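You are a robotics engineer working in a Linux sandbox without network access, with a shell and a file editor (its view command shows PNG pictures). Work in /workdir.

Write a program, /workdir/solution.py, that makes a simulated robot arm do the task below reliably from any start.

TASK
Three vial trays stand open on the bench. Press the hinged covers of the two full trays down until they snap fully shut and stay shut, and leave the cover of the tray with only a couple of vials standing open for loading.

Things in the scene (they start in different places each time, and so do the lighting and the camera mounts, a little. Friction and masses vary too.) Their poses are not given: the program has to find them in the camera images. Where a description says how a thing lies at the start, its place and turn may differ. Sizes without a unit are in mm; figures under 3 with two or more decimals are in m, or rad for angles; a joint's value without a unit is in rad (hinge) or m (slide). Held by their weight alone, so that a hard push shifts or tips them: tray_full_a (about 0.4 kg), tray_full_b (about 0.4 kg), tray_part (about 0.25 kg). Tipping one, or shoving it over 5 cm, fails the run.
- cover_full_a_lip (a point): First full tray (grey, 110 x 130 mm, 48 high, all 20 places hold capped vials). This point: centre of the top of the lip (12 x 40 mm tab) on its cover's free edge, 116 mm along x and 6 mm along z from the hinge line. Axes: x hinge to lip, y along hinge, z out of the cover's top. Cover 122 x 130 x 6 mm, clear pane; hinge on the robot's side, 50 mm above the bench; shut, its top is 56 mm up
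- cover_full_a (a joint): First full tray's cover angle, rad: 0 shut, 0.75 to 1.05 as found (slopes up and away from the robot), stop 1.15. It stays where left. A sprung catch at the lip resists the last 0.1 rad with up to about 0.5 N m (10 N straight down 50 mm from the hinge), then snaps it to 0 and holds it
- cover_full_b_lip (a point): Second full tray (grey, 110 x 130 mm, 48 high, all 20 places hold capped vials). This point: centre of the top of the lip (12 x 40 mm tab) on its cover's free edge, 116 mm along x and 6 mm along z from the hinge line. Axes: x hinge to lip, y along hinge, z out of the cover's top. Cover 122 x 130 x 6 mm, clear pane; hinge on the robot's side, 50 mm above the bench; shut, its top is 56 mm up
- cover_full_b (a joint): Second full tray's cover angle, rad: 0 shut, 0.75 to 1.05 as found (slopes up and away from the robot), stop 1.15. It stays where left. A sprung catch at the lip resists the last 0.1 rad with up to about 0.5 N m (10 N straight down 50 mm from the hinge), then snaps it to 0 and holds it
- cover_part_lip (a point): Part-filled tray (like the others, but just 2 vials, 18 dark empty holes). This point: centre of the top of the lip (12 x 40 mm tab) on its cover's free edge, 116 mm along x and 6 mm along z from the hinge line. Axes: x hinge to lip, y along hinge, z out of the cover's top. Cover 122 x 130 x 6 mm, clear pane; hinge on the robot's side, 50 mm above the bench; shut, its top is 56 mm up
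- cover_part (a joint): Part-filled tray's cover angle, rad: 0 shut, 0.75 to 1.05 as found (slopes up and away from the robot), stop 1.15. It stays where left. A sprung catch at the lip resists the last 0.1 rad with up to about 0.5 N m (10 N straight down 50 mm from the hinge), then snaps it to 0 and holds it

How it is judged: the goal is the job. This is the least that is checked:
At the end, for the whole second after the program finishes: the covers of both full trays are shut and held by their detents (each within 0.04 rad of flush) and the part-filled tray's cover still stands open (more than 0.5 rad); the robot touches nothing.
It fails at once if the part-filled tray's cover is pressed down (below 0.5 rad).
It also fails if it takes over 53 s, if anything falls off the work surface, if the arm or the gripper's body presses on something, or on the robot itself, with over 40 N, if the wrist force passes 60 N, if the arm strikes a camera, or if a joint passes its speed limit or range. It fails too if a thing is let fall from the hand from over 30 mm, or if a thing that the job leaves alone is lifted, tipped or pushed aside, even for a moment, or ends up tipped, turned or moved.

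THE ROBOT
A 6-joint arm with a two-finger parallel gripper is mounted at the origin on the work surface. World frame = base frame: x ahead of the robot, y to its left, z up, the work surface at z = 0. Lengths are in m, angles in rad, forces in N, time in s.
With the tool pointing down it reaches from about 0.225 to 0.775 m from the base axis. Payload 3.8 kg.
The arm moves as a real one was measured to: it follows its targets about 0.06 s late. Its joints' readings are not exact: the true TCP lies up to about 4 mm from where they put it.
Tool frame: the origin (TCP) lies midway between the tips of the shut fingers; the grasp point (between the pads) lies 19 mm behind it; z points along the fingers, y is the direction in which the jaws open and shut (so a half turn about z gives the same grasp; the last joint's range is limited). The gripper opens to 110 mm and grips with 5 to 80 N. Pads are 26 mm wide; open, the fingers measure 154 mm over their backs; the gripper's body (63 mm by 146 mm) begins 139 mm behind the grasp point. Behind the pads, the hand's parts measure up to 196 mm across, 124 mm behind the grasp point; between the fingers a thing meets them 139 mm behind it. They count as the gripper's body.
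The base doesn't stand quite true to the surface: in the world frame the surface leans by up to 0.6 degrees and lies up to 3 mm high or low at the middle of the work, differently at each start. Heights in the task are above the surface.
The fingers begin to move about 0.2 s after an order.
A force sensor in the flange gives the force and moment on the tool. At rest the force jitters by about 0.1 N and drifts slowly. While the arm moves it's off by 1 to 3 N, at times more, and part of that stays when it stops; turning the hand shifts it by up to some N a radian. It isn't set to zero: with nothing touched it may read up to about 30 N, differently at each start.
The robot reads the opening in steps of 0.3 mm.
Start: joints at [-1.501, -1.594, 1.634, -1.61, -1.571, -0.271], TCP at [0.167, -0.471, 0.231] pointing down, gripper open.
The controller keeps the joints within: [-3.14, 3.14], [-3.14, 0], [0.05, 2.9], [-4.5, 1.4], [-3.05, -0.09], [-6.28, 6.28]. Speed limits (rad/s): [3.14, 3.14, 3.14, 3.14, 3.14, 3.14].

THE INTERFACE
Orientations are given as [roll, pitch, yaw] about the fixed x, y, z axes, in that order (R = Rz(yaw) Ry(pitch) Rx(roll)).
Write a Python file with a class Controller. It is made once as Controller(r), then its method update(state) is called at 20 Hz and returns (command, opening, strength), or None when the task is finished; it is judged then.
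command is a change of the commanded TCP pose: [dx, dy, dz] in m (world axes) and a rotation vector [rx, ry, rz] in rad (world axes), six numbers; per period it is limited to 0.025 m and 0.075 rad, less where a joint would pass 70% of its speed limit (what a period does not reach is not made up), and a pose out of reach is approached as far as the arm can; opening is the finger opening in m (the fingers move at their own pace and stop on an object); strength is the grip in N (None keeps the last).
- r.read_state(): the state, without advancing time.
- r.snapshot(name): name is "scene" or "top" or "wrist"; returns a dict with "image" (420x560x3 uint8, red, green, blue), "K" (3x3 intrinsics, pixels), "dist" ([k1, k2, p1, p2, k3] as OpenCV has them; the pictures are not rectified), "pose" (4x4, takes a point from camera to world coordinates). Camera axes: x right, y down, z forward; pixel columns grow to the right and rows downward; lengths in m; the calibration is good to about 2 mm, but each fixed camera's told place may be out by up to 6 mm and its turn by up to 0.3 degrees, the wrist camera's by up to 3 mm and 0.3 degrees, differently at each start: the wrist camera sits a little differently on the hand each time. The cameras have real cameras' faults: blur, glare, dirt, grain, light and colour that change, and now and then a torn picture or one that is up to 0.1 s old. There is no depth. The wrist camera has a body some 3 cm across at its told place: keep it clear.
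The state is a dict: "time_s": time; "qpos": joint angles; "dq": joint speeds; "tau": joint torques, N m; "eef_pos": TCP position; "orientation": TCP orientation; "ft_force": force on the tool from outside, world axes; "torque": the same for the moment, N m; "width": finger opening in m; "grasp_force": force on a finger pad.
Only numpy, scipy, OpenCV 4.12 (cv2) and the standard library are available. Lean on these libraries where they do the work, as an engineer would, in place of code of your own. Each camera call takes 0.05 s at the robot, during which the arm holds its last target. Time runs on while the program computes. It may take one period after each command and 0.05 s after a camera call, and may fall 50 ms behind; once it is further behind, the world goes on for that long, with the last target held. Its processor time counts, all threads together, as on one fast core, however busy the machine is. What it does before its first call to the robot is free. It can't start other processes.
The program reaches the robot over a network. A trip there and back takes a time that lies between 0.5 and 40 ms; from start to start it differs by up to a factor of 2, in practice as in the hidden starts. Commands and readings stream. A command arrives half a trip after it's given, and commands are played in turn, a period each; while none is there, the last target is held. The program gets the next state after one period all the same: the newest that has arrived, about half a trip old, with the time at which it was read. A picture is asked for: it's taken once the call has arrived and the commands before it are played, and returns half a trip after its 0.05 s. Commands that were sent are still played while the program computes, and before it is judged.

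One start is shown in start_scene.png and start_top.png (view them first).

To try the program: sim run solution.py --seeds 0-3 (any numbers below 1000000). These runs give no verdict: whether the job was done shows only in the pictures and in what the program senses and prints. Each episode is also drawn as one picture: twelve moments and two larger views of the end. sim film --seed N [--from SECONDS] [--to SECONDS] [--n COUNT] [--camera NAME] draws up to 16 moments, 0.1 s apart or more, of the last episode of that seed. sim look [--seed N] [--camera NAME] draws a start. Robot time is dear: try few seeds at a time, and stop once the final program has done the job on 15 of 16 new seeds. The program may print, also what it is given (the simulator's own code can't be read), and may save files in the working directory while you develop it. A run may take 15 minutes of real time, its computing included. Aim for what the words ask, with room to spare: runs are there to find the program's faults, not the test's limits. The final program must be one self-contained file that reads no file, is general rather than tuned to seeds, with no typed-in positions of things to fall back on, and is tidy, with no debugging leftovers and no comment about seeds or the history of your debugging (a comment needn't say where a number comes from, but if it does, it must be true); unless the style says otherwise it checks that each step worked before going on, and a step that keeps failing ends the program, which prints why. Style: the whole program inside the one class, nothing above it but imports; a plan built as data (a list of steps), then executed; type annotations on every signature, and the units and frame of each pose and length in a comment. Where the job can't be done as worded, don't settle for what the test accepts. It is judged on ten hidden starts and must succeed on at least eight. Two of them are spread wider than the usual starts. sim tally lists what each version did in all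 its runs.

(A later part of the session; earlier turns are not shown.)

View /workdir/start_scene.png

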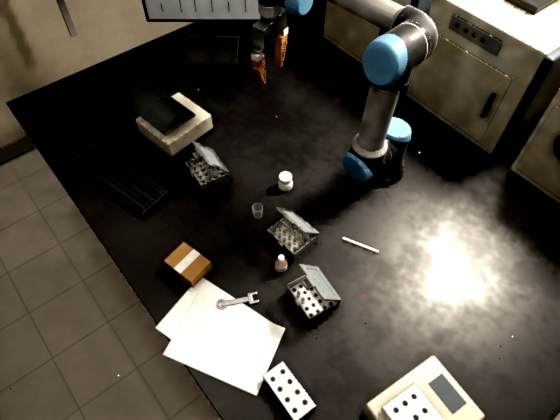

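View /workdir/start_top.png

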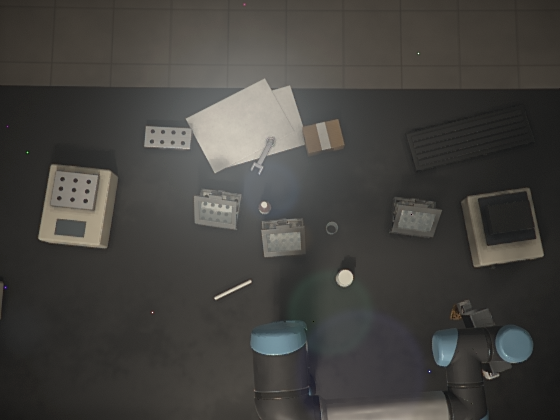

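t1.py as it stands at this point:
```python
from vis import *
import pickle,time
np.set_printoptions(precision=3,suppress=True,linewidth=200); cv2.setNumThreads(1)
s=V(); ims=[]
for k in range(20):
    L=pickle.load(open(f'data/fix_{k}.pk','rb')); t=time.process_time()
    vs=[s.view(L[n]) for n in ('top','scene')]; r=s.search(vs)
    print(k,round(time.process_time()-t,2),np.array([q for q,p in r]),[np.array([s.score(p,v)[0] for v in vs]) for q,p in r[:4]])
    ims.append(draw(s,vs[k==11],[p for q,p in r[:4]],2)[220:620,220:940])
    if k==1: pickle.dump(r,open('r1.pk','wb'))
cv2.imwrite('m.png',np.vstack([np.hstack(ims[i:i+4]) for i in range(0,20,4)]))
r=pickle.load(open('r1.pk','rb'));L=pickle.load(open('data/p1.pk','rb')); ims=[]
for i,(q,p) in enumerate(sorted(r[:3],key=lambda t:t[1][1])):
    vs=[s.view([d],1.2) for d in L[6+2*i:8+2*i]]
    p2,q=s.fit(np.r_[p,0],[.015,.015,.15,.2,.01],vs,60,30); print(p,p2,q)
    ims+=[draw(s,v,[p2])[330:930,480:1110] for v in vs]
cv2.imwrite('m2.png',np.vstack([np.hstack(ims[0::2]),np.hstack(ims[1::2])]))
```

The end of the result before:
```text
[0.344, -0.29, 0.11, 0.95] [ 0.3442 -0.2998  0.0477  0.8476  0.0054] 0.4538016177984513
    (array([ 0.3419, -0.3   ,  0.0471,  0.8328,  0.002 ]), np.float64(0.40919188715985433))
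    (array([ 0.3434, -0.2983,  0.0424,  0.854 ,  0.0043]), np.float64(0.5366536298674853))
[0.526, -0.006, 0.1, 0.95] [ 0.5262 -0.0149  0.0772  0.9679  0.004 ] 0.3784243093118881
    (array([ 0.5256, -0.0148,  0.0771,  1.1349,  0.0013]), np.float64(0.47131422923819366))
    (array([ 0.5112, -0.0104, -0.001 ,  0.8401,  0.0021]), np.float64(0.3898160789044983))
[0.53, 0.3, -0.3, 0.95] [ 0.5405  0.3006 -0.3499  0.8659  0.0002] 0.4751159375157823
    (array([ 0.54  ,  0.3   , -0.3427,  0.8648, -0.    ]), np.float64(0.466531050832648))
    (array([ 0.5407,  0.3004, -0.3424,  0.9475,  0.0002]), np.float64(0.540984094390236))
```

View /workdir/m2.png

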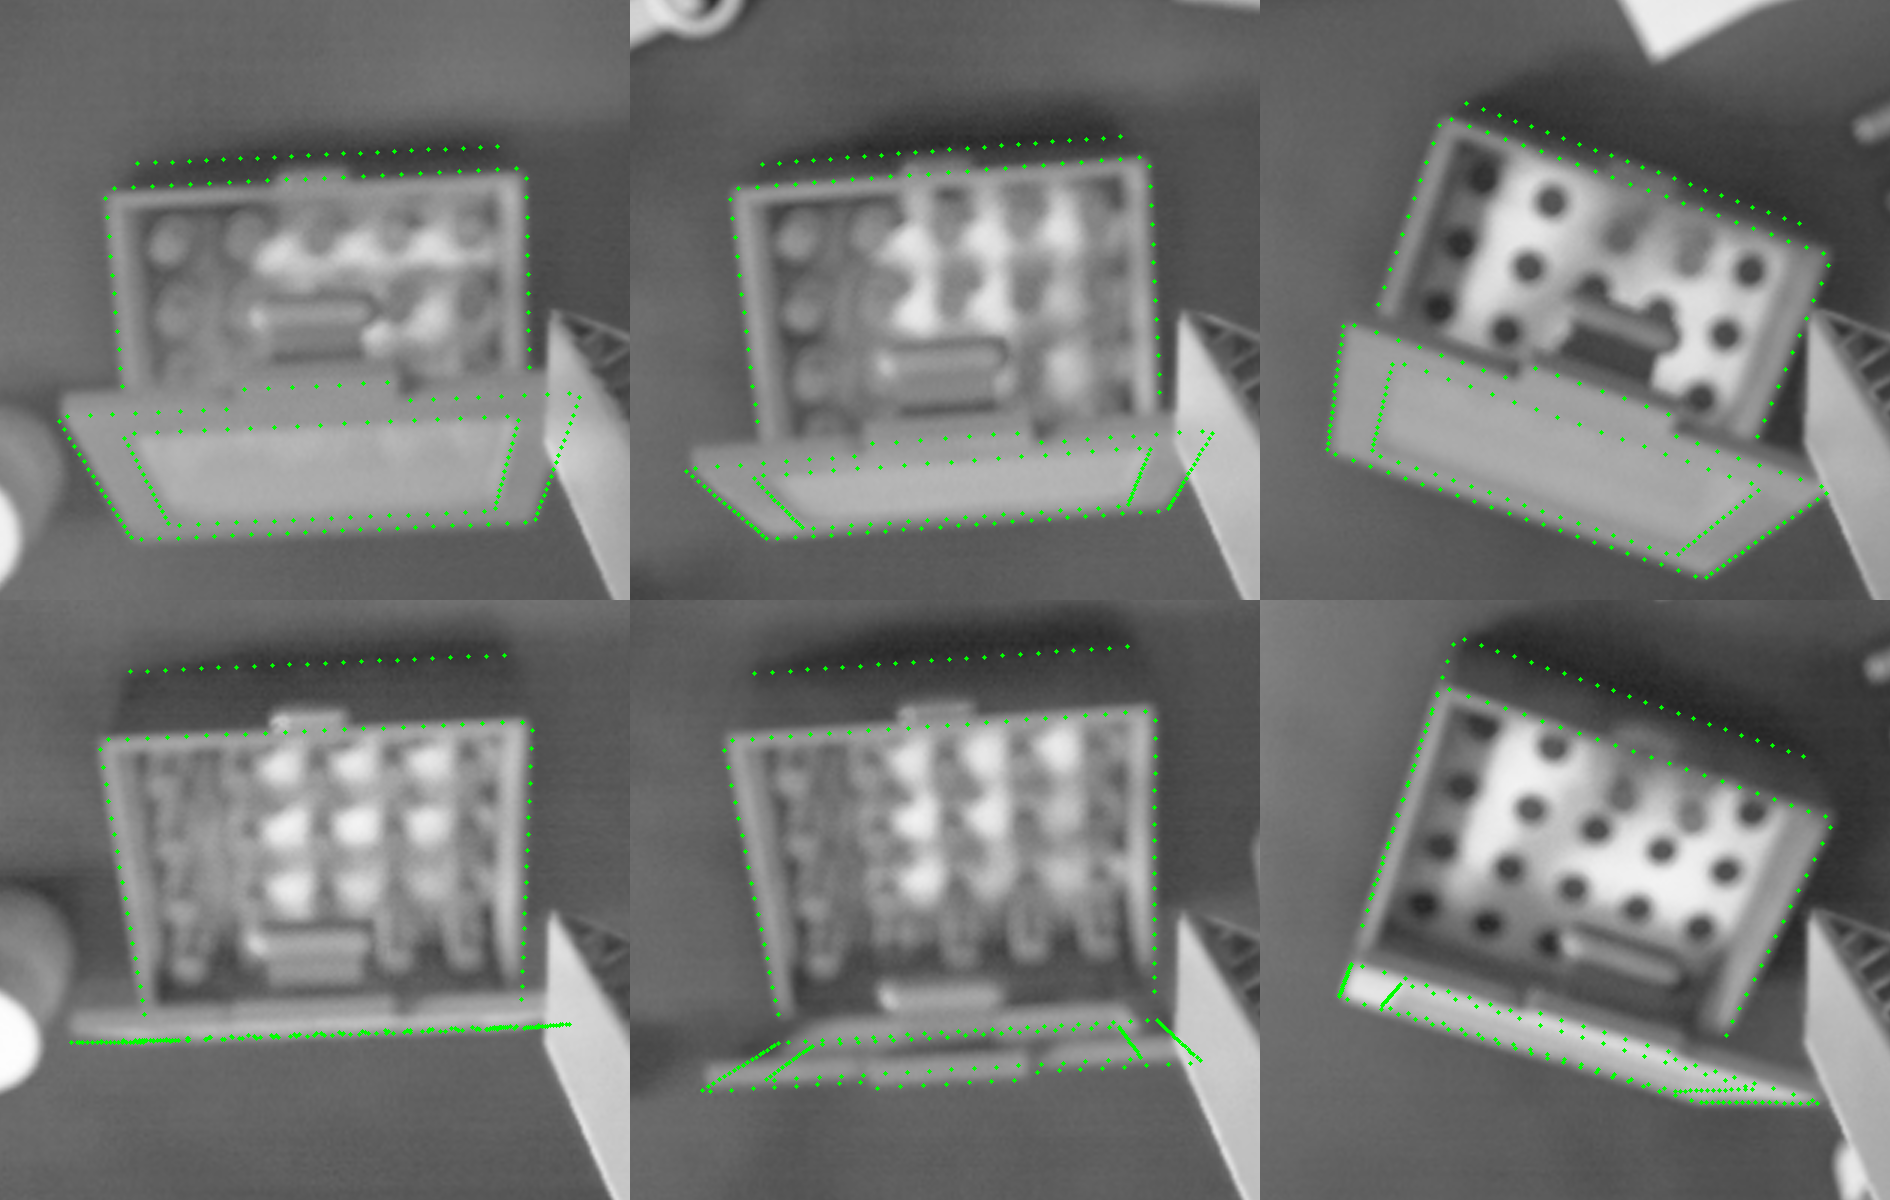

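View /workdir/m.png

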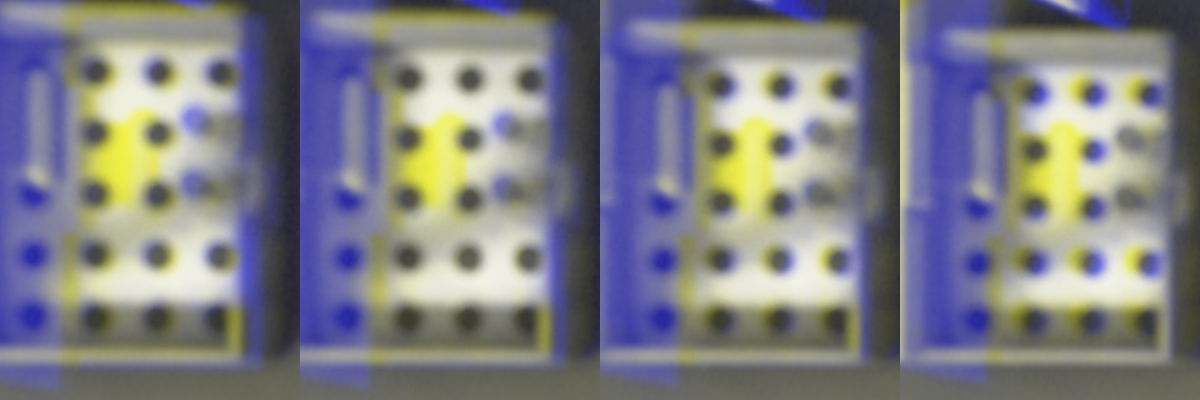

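```bash
cd /workdir; cat > solution.py <<'E'
from collections.abc import Callable, Generator
from dataclasses import dataclass, field
from typing import Any

import cv2
import numpy as np
from scipy import ndimage, optimize
from scipy.spatial.transform import Rotation


class Controller:
    """Shuts the covers of the two full vial trays and leaves the part-filled tray open.

    The fixed cameras propose trays by matching an edge model. The wrist camera measures each
    one and looks for empty holes. The shut fingers swing a cover down and press it home by force.

    Units: m, rad, N, s. Frames:
      world  the robot's base frame.
      tray   origin on the bench under the middle of the hinge, x towards the lip, z up.
      cover  origin in the middle of the hinge line, x towards the lip, z out of the cover's top.
    A "tray pose" is [x, y (m, world, of the tray frame), yaw (rad, world), cover angle (rad),
    z (m, world, of the tray frame)].
    """

    Order = tuple[np.ndarray, float, float | None]  # TCP change (m, rad, world), opening m, grip N
    Action = Generator[Order, None, Any]

    class StepFailed(Exception):
        """A step's own check did not pass."""

    @dataclass
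    class Step:
        name: str
        action: Callable[..., "Controller.Action"]  # called with args, then the attempt number
        args: tuple = ()
        attempts: int = 3

    @dataclass
    class View:
        grey: np.ndarray  # picture without lens distortion
        edges: np.ndarray  # see edge_field
        projection: np.ndarray  # 3x4, m in the world frame to pixels
        eye: np.ndarray  # camera centre, m, world

    @dataclass
    class Tray:
        pose: np.ndarray  # tray pose
        holes: list[float] = field(default_factory=list)  # hole contrast in each close look

    # The tray, m, tray frame.
    LENGTH, HALF_WIDTH, RIM_Z, HINGE_Z, WALL = 0.110, 0.065, 0.048, 0.050, 0.004
    RACK_Z, HOLE_PITCH = 0.020, 0.024
    # The cover, m, cover frame.
    COVER_TOP, LIP_X, LIP_HALF_WIDTH, PANE_MARGIN = 0.006, 0.122, 0.020, 0.015

    # Perception. Match scores and contrasts have no unit.
    SEARCH_RADII = (0.28, 0.76)  # m from the base axis to a tray's centre
    TRAY_SPACING = 0.11  # m, least distance between the centres of two trays
    MIN_MATCH = 0.27
    EMPTY_CONTRAST, CONTRAST_LEAD = 0.25, 0.12
    SHUT_BELOW, OPEN_ABOVE = 0.2, 0.6  # rad, cover angle as the wrist camera sees it

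    # Motion.
    PERIOD = 0.05  # s
    TIME_LIMIT = 50.0  # s
    TRAVEL_Z = 0.235  # m, world, TCP height that clears the open covers
    LOOK_REACH = 0.75  # m from the base axis to the TCP
    TRAVEL_SPEED, SWING_SPEED, PRESS_SPEED = 0.35, 0.08, 0.010  # m/s
    TURN_SPEED = 1.1  # rad/s
    OPEN, SHUT, GRIP = 0.110, 0.0, 30.0  # m, m, N
    TIP_HALF_WIDTH = 0.010  # m, tool x, from the TCP to the fingertip's edge that meets the cover
    BUMP_FORCE, HOME_FORCE, FREE_FORCE = 18.0, 11.0, 3.0  # N
    HEIGHT_TOLERANCE = 0.012  # m, world z, of a shut cover as the arm finds it

    def __init__(self, r: Any) -> None:
        cv2.setNumThreads(1)
        self.robot = r
        self.model = self.edge_model()
        self.state: dict[str, Any] = {}
        self.opening = self.OPEN
        self.proposals: list[np.ndarray] = []  # tray poses not yet seen from close by
        self.trays: list[Controller.Tray] = []
        self.full: list[Controller.Tray] = []
        self.plan = [
            self.Step("survey the bench", self.survey),
            *(self.Step(f"measure tray {i + 1}", self.measure_next_tray, attempts=5) for i in range(3)),
            self.Step("tell the full trays from the part-filled one", self.sort_trays),
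            *(self.Step(f"shut full tray {i + 1}", self.shut_cover, (i,)) for i in range(2)),
        ]
        self.orders = self.execute()

    def update(self, state: dict[str, Any]) -> Order | None:
        self.state = state
        return next(self.orders, None)

    # ------------------------------------------------------------------ the plan

    def execute(self) -> Action:
        """Runs the plan. A failed step is tried again; one that keeps failing ends the program."""
        for step in self.plan:
            for attempt in range(step.attempts):
                try:
                    yield from step.action(*step.args, attempt)
                    break
                except self.StepFailed as why:
                    print(f"{step.name}: {why}")
                    yield from self.rise()
                    if attempt + 1 == step.attempts or self.state["time_s"] > self.TIME_LIMIT:
                        print(f"Stopped: could not {step.name}.")
                        return
        print("Done: both full trays are shut; the part-filled tray was not touched.")

    def survey(self, attempt: int) -> Action:
        """Proposes trays from the fixed cameras."""
        yield from self.hold(0.1)
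        self.proposals = self.propose([self.take_view(name, 4, 0.8) for name in ("top", "scene")])
        if len(self.proposals) < 3:
            raise self.StepFailed("fewer than three things look like trays")

    def measure_next_tray(self, attempt: int) -> Action:
        """Confirms the best remaining proposal with the wrist camera."""
        self.proposals = [p for p in self.proposals if self.apart(p, [t.pose for t in self.trays])]
        if not self.proposals:
            raise self.StepFailed("nothing else looks like a tray")
        guess = self.proposals.pop(0)
        tray = self.Tray(guess)
        yield from self.inspect(tray, 0)
        self.trays.append(tray)

    def sort_trays(self, attempt: int) -> Action:
        """Picks the two full trays, provided that exactly one tray shows empty holes."""
        if attempt:
            for tray in self.trays:
                yield from self.inspect(tray, attempt)
        *full, part = sorted(self.trays, key=lambda tray: np.mean(tray.holes))
        contrasts = np.array([np.mean(tray.holes) for tray in (*full, part)])
        if contrasts[2] < self.EMPTY_CONTRAST or contrasts[2] - contrasts[1] < self.CONTRAST_LEAD:
            raise self.StepFailed(f"no tray stands out by its empty holes: {contrasts.round(2)}")
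        self.full = sorted(full, key=lambda tray: np.linalg.norm(tray.pose[:2] - self.state["eef_pos"][:2]))

    def shut_cover(self, index: int, attempt: int) -> Action:
        """Swings a full tray's cover down, presses it home and checks that it stays shut."""
        tray = self.full[index]
        path = self.swing_path(tray.pose)
        self.opening = self.SHUT
        yield from self.travel(path[0, :2], tray.pose[2])
        yield from self.await_fingers()
        yield from self.follow(path[:1], self.TRAVEL_SPEED / 2)
        yield from self.follow(path[1:], self.SWING_SPEED)
        yield from self.press_home(self.HINGE_Z + self.COVER_TOP)
        yield from self.rise()
        view = yield from self.look_at(tray.pose, 0)
        pose, match = self.fit(view, tray.pose, (0.015, 0.015, 0.12, 0.006), (-0.05, 1.15), 60)
        if pose[3] > self.SHUT_BELOW:
            raise self.StepFailed(f"the cover is seen {pose[3]:.2f} rad open")

    def inspect(self, tray: Tray, viewpoint: int) -> Action:
        """Measures an open tray's pose and the contrast of its holes with the wrist camera."""
        view = yield from self.look_at(tray.pose, viewpoint)
        pose, match = self.fit(view, tray.pose, (0.025, 0.025, 0.2, 0.006), (0.7, 1.15), 60)
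        if match < self.MIN_MATCH:
            raise self.StepFailed(f"no tray seen at {tray.pose[:2].round(2)} (match {match:.2f})")
        tray.pose = pose
        tray.holes.append(self.hole_contrast(view, pose))

    # ------------------------------------------------------------------ motion

    def order(self, shift: np.ndarray, turn: np.ndarray) -> Order:
        """shift: m, world; turn: rotation vector, rad, world."""
        return np.r_[shift, turn], self.opening, self.GRIP

    def hold(self, seconds: float) -> Action:
        for _ in range(round(seconds / self.PERIOD)):
            yield self.order(np.zeros(3), np.zeros(3))

    def await_fingers(self) -> Action:
        for _ in range(round(3.0 / self.PERIOD)):
            if abs(self.state["width"] - self.opening) < 0.004:
                return
            yield from self.hold(self.PERIOD)
        raise self.StepFailed(f"the fingers stopped {self.state['width']:.3f} m apart")

    def follow(self, points: np.ndarray, speed: float, attitude: Rotation | None = None,
               guarded: bool = True) -> Action:
        """Moves the TCP from rest to rest through points (m, world) at up to speed (m/s)."""
        self.state = self.robot.read_state()
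        path = np.vstack([self.state["eef_pos"], points])
        along = np.r_[0, np.cumsum(np.linalg.norm(np.diff(path, axis=0), axis=1))]  # m
        turn = np.zeros(3)  # rad, world
        if attitude is not None:
            turn = (attitude * Rotation.from_euler("xyz", self.state["orientation"]).inv()).as_rotvec()
        duration = np.pi / 2 * max(along[-1] / speed, np.linalg.norm(turn) / self.TURN_SPEED, 0.2)
        share = (1 - np.cos(np.linspace(0, np.pi, int(duration / self.PERIOD) + 2))) / 2
        targets = np.column_stack([np.interp(share * along[-1], along, axis) for axis in path.T])
        tare = self.state["ft_force"].copy()
        for shift, part in zip(np.diff(targets, axis=0), np.diff(share)):
            if guarded and np.linalg.norm(self.state["ft_force"] - tare) > self.BUMP_FORCE:
                yield from self.hold(0.15)
                raise self.StepFailed("the hand bumped into something")
            yield self.order(shift, turn * part)
        yield from self.hold(0.2)

    def travel(self, xy: np.ndarray, yaw: float) -> Action:
        """Takes the TCP over xy (m, world), pointing down, the jaws along the hinge of a tray
        turned by yaw (rad, world) and the wrist camera on the side of its lip."""
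        goal = np.r_[xy, self.TRAVEL_Z]
        for _ in range(2):
            yield from self.follow(goal, self.TRAVEL_SPEED, Rotation.from_euler("xyz", [np.pi, 0, np.pi + yaw]))
            if np.linalg.norm(self.state["eef_pos"] - goal) < 0.005:
                return
        raise self.StepFailed(f"the arm did not reach {goal.round(3)}")

    def rise(self) -> Action:
        """Lifts the hand to the travel height."""
        if self.state["eef_pos"][2] < self.TRAVEL_Z - 0.01:
            yield from self.follow(np.r_[self.state["eef_pos"][:2], self.TRAVEL_Z], self.TRAVEL_SPEED, guarded=False)

    def look_at(self, pose: np.ndarray, viewpoint: int) -> Action:
        """Returns a wrist view, between the open fingers, of the tray at a tray pose."""
        ahead, turn = ((0.085, 0.0), (0.11, 0.3), (0.11, -0.3))[viewpoint]  # m, tray x; rad
        xy = (self.tray_frames(pose)[0] @ [ahead, 0, 0, 1])[:2]  # m, world
        self.opening = self.OPEN
        yield from self.travel(xy * min(1.0, self.LOOK_REACH / np.linalg.norm(xy)), pose[2] + turn)
        yield from self.await_fingers()
        yield from self.hold(0.1)
        return self.take_view("wrist", 3, 1.3)

    def swing_path(self, pose: np.ndarray) -> np.ndarray:
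        """TCP points (m, world) that swing a cover from beyond its stop to just above its catch.

        The fingertip creeps towards the hinge, so friction turns the push down into the bench.
        """
        angle = np.linspace(1.2, 0.27, 12)  # rad
        radius = np.linspace(0.098, 0.086, 12)  # m, cover x
        x = radius * np.cos(angle) - self.COVER_TOP * np.sin(angle) - self.TIP_HALF_WIDTH
        z = radius * np.sin(angle) + self.COVER_TOP * np.cos(angle) + self.HINGE_Z
        return (self.tray_frames(pose)[0] @ [x, 0 * x, z, np.ones_like(x)])[:3].T

    def press_home(self, shut_z: float) -> Action:
        """Presses down harder than the catch can resist, then checks that the cover lies at
        shut_z (m, world) and does not spring back after the fingers."""
        tare = self.state["ft_force"][2]
        down = np.array([0, 0, -self.PRESS_SPEED * self.PERIOD])  # m, world
        while self.state["ft_force"][2] - tare < self.HOME_FORCE:
            if self.state["eef_pos"][2] < shut_z - self.HEIGHT_TOLERANCE:
                raise self.StepFailed("the fingers met no cover")
            yield self.order(down, np.zeros(3))
        stop_z = self.state["eef_pos"][2]
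        for _ in range(4):
            yield self.order(-2.5 * down, np.zeros(3))
        yield from self.hold(0.25)
        if stop_z > shut_z + self.HEIGHT_TOLERANCE:
            raise self.StepFailed(f"the cover stopped {stop_z - shut_z:.3f} m too high")
        if self.state["ft_force"][2] - tare > self.FREE_FORCE:
            raise self.StepFailed("the cover sprang back")

    # ------------------------------------------------------------------ perception

    def take_view(self, camera: str, count: int, blur: float) -> View:
        """The median of count pictures, which removes grain and torn frames. blur: pixels."""
        shots = [self.robot.snapshot(camera) for _ in range(count)]
        last = shots[-1]
        grey = np.median([cv2.cvtColor(shot["image"], cv2.COLOR_RGB2GRAY) for shot in shots], axis=0)
        grey = cv2.undistort(grey.astype(np.float32), last["K"], last["dist"])
        projection = last["K"] @ np.linalg.inv(last["pose"])[:3]
        return self.View(grey, self.edge_field(grey, blur), projection, last["pose"][:3, 3])

    @staticmethod
    def edge_field(grey: np.ndarray, blur: float) -> np.ndarray:
        """Per pixel, (cos, sin) of twice the gradient's direction, scaled by how much the edge
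        stands out from its surroundings and from the grain. blur: pixels."""
        smooth = cv2.GaussianBlur(np.sqrt(grey + 4), (0, 0), blur)
        gx, gy = cv2.Scharr(smooth, -1, 1, 0), cv2.Scharr(smooth, -1, 0, 1)
        energy = gx * gx + gy * gy
        scale = energy + cv2.GaussianBlur(energy, (0, 0), 3 * blur) + 4 * np.median(energy[::3, ::3]) + 0.5
        return np.dstack([(gx * gx - gy * gy) / scale, 2 * gx * gy / scale])

    def edge_model(self) -> np.ndarray:
        """Short pieces of the tray's edges, one per column: middle (m), extent (m), normal of the
        wall that must face the camera (or zero), and 1 if in the cover frame, 0 if in the tray frame."""
        x, y, rim, top = self.LENGTH, self.HALF_WIDTH, self.RIM_Z, self.COVER_TOP
        lip_x, lip_y, inset = self.LIP_X, self.LIP_HALF_WIDTH, self.PANE_MARGIN
        pane = [(inset, inset - y), (x - inset, inset - y), (x - inset, y - inset), (inset, y - inset)]
        any_side = (0, 0, 0)
        outlines = [  # corners (x, y), z, wall normal, on the cover
            ([(0, -y), (x, -y), (x, y), (0, y)], rim, any_side, 0),
            ([(0, -y), (x, -y)], 0, (0, -1, 0), 0),
            ([(0, y), (x, y)], 0, (0, 1, 0), 0),
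            ([(x, -y), (x, y)], 0, (1, 0, 0), 0),
            ([(x, y), (0, y), (0, -y), (x, -y)], top, any_side, 1),
            ([(x, -y), (x, -lip_y)], 0, any_side, 1),
            ([(x, lip_y), (x, y)], 0, any_side, 1),
            ([(lip_x, -lip_y), (lip_x, lip_y)], 0, any_side, 1),
            (pane + pane[:1], top, any_side, 1),
        ]
        pieces = []
        for corners, z, normal, on_cover in outlines:
            for start, end in zip(np.array(corners), np.array(corners[1:])):
                count = round(np.linalg.norm(end - start) / 0.011)
                extent = (end - start) / count
                pieces += [[*(start + extent * (i + 0.5)), z, *extent, 0, *normal, on_cover] for i in range(count)]
        return np.array(pieces, np.float32).T

    @staticmethod
    def tray_frames(poses: np.ndarray) -> np.ndarray:
        """For each tray pose, the 4x4 that takes m in the tray frame to m in the world frame."""
        x, y, yaw, _, z = np.atleast_2d(poses).T
        frames = np.tile(np.eye(4, dtype=np.float32), (len(x), 1, 1))
        frames[:, :3, :3] = Rotation.from_euler("z", yaw[:, None]).as_matrix()
        frames[:, :3, 3] = np.column_stack([x, y, z])
        return frames

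    def centres(self, poses: np.ndarray) -> np.ndarray:
        """The centre (x, y in m, world) of the tray at each tray pose."""
        return (self.tray_frames(poses) @ [self.LENGTH / 2, 0, 0, 1])[:, :2]

    def apart(self, pose: np.ndarray, others: list[np.ndarray]) -> bool:
        """Whether a tray at a tray pose has room beside trays at the other tray poses."""
        return all(np.linalg.norm(self.centres(pose) - self.centres(other)) > self.TRAY_SPACING for other in others)

    def behind_cover(self, points: np.ndarray, rays: np.ndarray, angles: np.ndarray) -> np.ndarray:
        """Whether rays from points (both poses x 3 x points, m, tray frame) meet covers at angles (rad)."""
        cos, sin = np.cos(angles), np.sin(angles)
        reach = (sin * points[:, 0] - cos * (points[:, 2] - self.HINGE_Z)) / (cos * rays[:, 2] - sin * rays[:, 0] + 1e-9)
        hit = points + reach[:, None] * rays
        along = cos * hit[:, 0] + sin * (hit[:, 2] - self.HINGE_Z)  # m, cover x
        return (reach > 0) & (along > 0) & (along < self.LENGTH + 0.002) & (abs(hit[:, 1]) < self.HALF_WIDTH + 0.002)

    def project_model(self, view: View, poses: np.ndarray) -> tuple[np.ndarray, np.ndarray, np.ndarray]:
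        """For each tray pose: the edge pieces' middles and extents in pixels, and which are visible."""
        poses = np.atleast_2d(poses).astype(np.float32)
        x, y, z, dx, dy = self.model[:5]
        on_cover = self.model[9]
        cos, sin = np.cos(poses[:, 3:4] * on_cover), np.sin(poses[:, 3:4] * on_cover)
        points = np.stack([cos * x - sin * z, y + 0 * cos, sin * x + cos * z + self.HINGE_Z * on_cover], axis=1)
        extents = np.stack([cos * dx, dy + 0 * cos, sin * dx], axis=1)
        frames = self.tray_frames(poses)
        rays = (np.linalg.inv(frames) @ np.float32([*view.eye, 1]))[:, :3, None] - points
        facing = (rays * self.model[6:9]).sum(axis=1) >= 0
        visible = (on_cover > 0) | (facing & ~self.behind_cover(points, rays, poses[:, 3:4]))
        camera = view.projection.astype(np.float32) @ frames
        middles, tangents = camera[..., :3] @ points + camera[..., 3:], camera[..., :3] @ extents
        pixels = middles[:, :2] / middles[:, 2:]
        return pixels, (tangents[:, :2] - pixels * tangents[:, 2:]) / middles[:, 2:], visible

    def match(self, view: View, poses: np.ndarray) -> np.ndarray:
        """For each tray pose, the mean agreement of the picture's edges with the model's."""
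        pixels, extents, visible = self.project_model(view, poses)
        edges = cv2.remap(view.edges, pixels[:, 0], pixels[:, 1], cv2.INTER_LINEAR)
        du, dv = extents[:, 0], extents[:, 1]
        length = np.hypot(du, dv) + 1e-6
        agreement = (edges[..., 0] * (dv * dv - du * du) - 2 * edges[..., 1] * du * dv) / length
        return (agreement * visible).sum(axis=1) / (length * visible).sum(axis=1)

    def fit(self, view: View, guess: np.ndarray, span: tuple[float, float, float, float],
            angles: tuple[float, float], rounds: int) -> tuple[np.ndarray, float]:
        """The best tray pose and its match, with x, y (m), yaw (rad) within span[:3] of the guess,
        z (m, world) within span[3] of zero and the cover angle (rad) within angles."""
        bounds = [(mid - half, mid + half) for mid, half in zip(guess[:3], span)] + [angles, (-span[3], span[3])]
        best = optimize.differential_evolution(
            lambda poses: -self.match(view, poses.T), bounds, strategy="best1bin", maxiter=rounds,
            popsize=max(10, rounds // 2), tol=0.002, polish=False, vectorized=True, updating="deferred", rng=0)
        return best.x, -best.fun

    def rim_candidates(self, view: View) -> np.ndarray:
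        """Tray poses at which the picture, laid flat at rim height, shows a rectangle like the rim."""
        cell, half = 0.004, 24  # m per map pixel; half of the template in map pixels
        near, far = self.SEARCH_RADII
        corner = np.array([0.1, -far])  # m, world, of map pixel (0, 0)
        size = (int((far + 0.1 - corner[0]) / cell), int(2 * far / cell))
        to_picture = view.projection @ [[cell, 0, corner[0]], [0, cell, corner[1]], [0, 0, self.RIM_Z], [0, 0, 1]]
        flat = cv2.warpPerspective(view.grey, to_picture, size, flags=cv2.INTER_LINEAR | cv2.WARP_INVERSE_MAP,
                                   borderMode=cv2.BORDER_REPLICATE)
        edges = self.edge_field(flat, 0.8)
        rim = np.array([(-1, -1), (1, -1), (1, 1), (-1, 1)]) * [self.LENGTH / 2, self.HALF_WIDTH] / cell
        yaws = np.arange(-1.36, 1.37, 0.08)  # rad, world
        responses = []
        for yaw in yaws:
            turned = rim @ [[np.cos(yaw), np.sin(yaw)], [-np.sin(yaw), np.cos(yaw)]]
            ends = np.round((turned + half) * 16).astype(int)
            sides = np.zeros((2, 2 * half + 1, 2 * half + 1), np.uint8)
            for i in range(4):
                cv2.line(sides[i % 2], ends[i - 1], ends[i], 255, 1, cv2.LINE_AA, 4)
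            template = (sides[0].astype(np.float32) - sides[1]) / sides.sum()
            responses.append(cv2.filter2D(edges @ np.float32([np.cos(2 * yaw), np.sin(2 * yaw)]), -1, template))
        responses = np.array(responses)
        peaks = np.argwhere(responses == ndimage.maximum_filter(responses, (1, 3, 3)))
        yaw, centre = yaws[peaks[:, 0]], corner + cell * peaks[:, :0:-1]
        heading = np.column_stack([np.cos(yaw), np.sin(yaw)])
        radius = np.linalg.norm(centre, axis=1)
        possible = (radius > near) & (radius < far) & ((heading * centre).sum(axis=1) > 0)
        best = np.argsort(-responses[tuple(peaks.T)] * possible)[:1000]
        places = np.column_stack([centre - self.LENGTH / 2 * heading, yaw])[best]
        return np.vstack([np.c_[places, np.full(len(best), a), np.zeros(len(best))] for a in (0.78, 0.9, 1.02)])

    def propose(self, views: list[View]) -> list[np.ndarray]:
        """Likely tray poses, best first. Each view is fitted on its own, as their calibrations differ."""
        scored = []
        for view in views:
            poses = self.rim_candidates(view)
            matches, centres = self.match(view, poses), self.centres(poses)
            for _ in range(6):
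                best = np.argmax(matches)
                pose, match = self.fit(view, poses[best], (0.008, 0.008, 0.1, 0.0), (0.7, 1.1), 10)
                matches[np.linalg.norm(centres - centres[best], axis=1) < 0.05] = -1
                others = [self.fit(v, pose, (0.018, 0.018, 0.06, 0.0), (pose[3] - 0.08, pose[3] + 0.08), 12)[1]
                          for v in views if v is not view]
                scored.append((match ** 2 + np.square(others).sum(), pose))
        proposals: list[np.ndarray] = []
        self.scores = []
        for score, pose in sorted(scored, key=lambda item: -item[0]):
            if self.apart(pose, proposals):
                proposals.append(pose)
                self.scores.append(score)
        return proposals

    def hole_contrast(self, view: View, pose: np.ndarray) -> float:
        """How much darker than the rack all round them the visible vial places are: the median of
        1 - centre / surround. Empty holes score high, capped vials low."""
        frame = self.tray_frames(pose)[0]
        places = np.array([(self.LENGTH / 2 + i * self.HOLE_PITCH, j * self.HOLE_PITCH, self.RACK_Z)
                           for i in np.arange(-1.5, 2) for j in range(-2, 3)]).T  # m, tray
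        rays = (np.linalg.inv(frame) @ [*view.eye, 1])[:3, None] - places
        at_rim = places + rays * (self.RIM_Z - self.RACK_Z) / rays[2]  # m, tray
        clear = self.WALL + 0.004  # m
        visible = (at_rim[0] < self.LENGTH - clear) & (abs(at_rim[1]) < self.HALF_WIDTH - clear)
        visible &= ~self.behind_cover(places[None], rays[None], pose[3:4])[0]
        if visible.sum() < 4:
            raise self.StepFailed("too few vial places are in sight")
        cell, margin, play = 0.001, 20, 4  # m per map pixel; map pixels; map pixels
        origin = -cell * np.array([margin, margin]) - [0, self.HALF_WIDTH]  # m, tray, of map pixel (0, 0)
        to_picture = view.projection @ frame @ [[cell, 0, origin[0]], [0, cell, origin[1]], [0, 0, self.RACK_Z], [0, 0, 1]]
        flat = cv2.warpPerspective(view.grey, to_picture, (150, 170), flags=cv2.INTER_LINEAR | cv2.WARP_INVERSE_MAP)
        flat = cv2.GaussianBlur(flat, (0, 0), 1.2) + 5
        distance = np.hypot(*np.mgrid[-9:10, -9:10])  # map pixels
        surround = ndimage.percentile_filter(flat, 25, footprint=abs(distance - 8.5) < 0.5)
        contrast = 1 - flat / surround
        self.flat = flat
        columns, rows = np.round((places[:2, visible].T - origin) / cell).astype(int).T
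        shifts = range(-play, play + 1)
        return max(float(np.median(contrast[rows + i, columns + j])) for i in shifts for j in shifts)
E
cat > t3.py <<'E'
import pickle,time,numpy as np,cv2
from solution import Controller as C
np.set_printoptions(precision=3,suppress=True,linewidth=200)
class R:
    def __init__(s,L): s.L={k:list(v) for k,v in L.items()}
    def snapshot(s,n): return s.L[n].pop(0)
def draw(s,v,poses,z=3):
    im=cv2.cvtColor(cv2.resize(np.clip(v.grey,0,255).astype('u1'),None,fx=z,fy=z,interpolation=cv2.INTER_CUBIC),cv2.COLOR_GRAY2BGR)
    for i,p in enumerate(poses):
        uv,d,vis=s.project_model(v,p)
        for (a,b),ok in zip(uv[0].T,vis[0]):
            if ok: cv2.circle(im,(int((a+.5)*z),int((b+.5)*z)),1,(0,255,0) if i<3 else (0,0,255),-1)
    return im
if __name__=='__main__':
  ims=[]
  for k in range(20):
    s=C(R(pickle.load(open(f'data/fix_{k}.pk','rb')))); t=time.process_time()
    vs=[s.take_view(n,4,.8) for n in ('top','scene')]; r=s.propose(vs); t=time.process_time()-t; sc=np.sqrt(np.array(s.scores)/2)
    alone=[]
    for v in vs:
        q=s.propose([v]); alone.append([next((j for j,b in enumerate(q) if np.linalg.norm(a[:2]-b[:2])<.03),-1) for a in r[:3]])
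    print(k,round(t,2),sc,alone,np.linalg.norm(s.centres(np.array(r[:3])),axis=1))
    ims.append(draw(s,vs[k==11],r[:4],2)[220:620,220:940])
  cv2.imwrite('m.png',np.vstack([np.hstack(ims[i:i+4]) for i in range(0,20,4)]))
E
OMP_NUM_THREADS=1 python3 t3.py
```

View /workdir/m.png

```text
0 0.68 [0.474 0.428 0.419 0.249 0.23  0.187 0.156] [[0, 1, 2], [0, 1, 2]] [0.512 0.665 0.531]
1 0.68 [0.477 0.441 0.405 0.266 0.238 0.166 0.159] [[0, 1, 2], [1, 0, 2]] [0.575 0.486 0.654]
2 0.94 [0.482 0.477 0.445 0.272 0.185 0.167 0.141] [[1, 0, 2], [0, 1, 2]] [0.654 0.559 0.623]
3 0.94 [0.455 0.447 0.425 0.292 0.266 0.211 0.163] [[0, 1, 2], [1, 0, 2]] [0.5   0.655 0.605]
4 0.86 [0.477 0.443 0.441 0.29  0.184 0.181] [[0, 1, 2], [2, 1, 0]] [0.5   0.586 0.598]
5 0.77 [0.456 0.445 0.439 0.276 0.227 0.184 0.139] [[0, 1, 2], [2, 1, 0]] [0.564 0.563 0.703]
6 0.95 [0.437 0.431 0.423 0.296 0.282 0.213 0.132] [[0, 2, 1], [0, 2, 1]] [0.627 0.598 0.665]
7 0.9 [0.402 0.393 0.382 0.242 0.195 0.191 0.184 0.175] [[0, 1, 2], [-1, 1, -1]] [0.563 0.619 0.615]
8 0.79 [0.445 0.444 0.427 0.3   0.253 0.186] [[0, 1, 2], [2, 1, 0]] [0.572 0.544 0.642]
9 0.72 [0.392 0.388 0.372 0.284 0.197 0.125 0.118] [[2, 0, 1], [0, 3, 1]] [0.59  0.567 0.699]
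10 0.59 [0.497 0.467 0.441 0.303 0.266 0.197 0.182] [[0, 2, 1], [1, 0, 2]] [0.496 0.646 0.582]
11 0.6 [0.372 0.36  0.359 0.314 0.295 0.216] [[0, 1, 2], [1, 3, 2]] [0.622 0.49  0.562]
12 0.59 [0.489 0.473 0.47  0.276 0.21  0.209 0.183] [[0, 2, 1], [0, 1, 2]] [0.611 0.496 0.586]
13 0.61 [0.465 0.441 0.401 0.189 0.154 0.151 0.135] [[0, 1, 2], [2, 0, 1]] [0.496 0.613 0.643]
14 0.61 [0.466 0.408 0.339 0.24  0.154] [[0, 1, 2], [0, 1, 2]] [0.456 0.6   0.697]
15 0.61 [0.479 0.462 0.445 0.31  0.206 0.129] [[0, 1, 2], [2, 1, 0]] [0.481 0.617 0.511]
16 0.62 [0.495 0.48  0.452 0.209 0.182 0.148 0.13 ] [[1, 0, 2], [0, 2, 1]] [0.515 0.536 0.68 ]
17 0.62 [0.493 0.483 0.433 0.277 0.258 0.192 0.179 0.166] [[1, 0, 2], [0, 2, 1]] [0.552 0.552 0.576]
18 0.62 [0.453 0.386 0.374 0.29  0.26  0.18  0.133] [[0, 1, 2], [2, 1, 0]] [0.651 0.544 0.614]
19 0.62 [0.462 0.455 0.454 0.295 0.243 0.212 0.141] [[0, 1, 2], [2, 1, 0]] [0.486 0.539 0.691]
```

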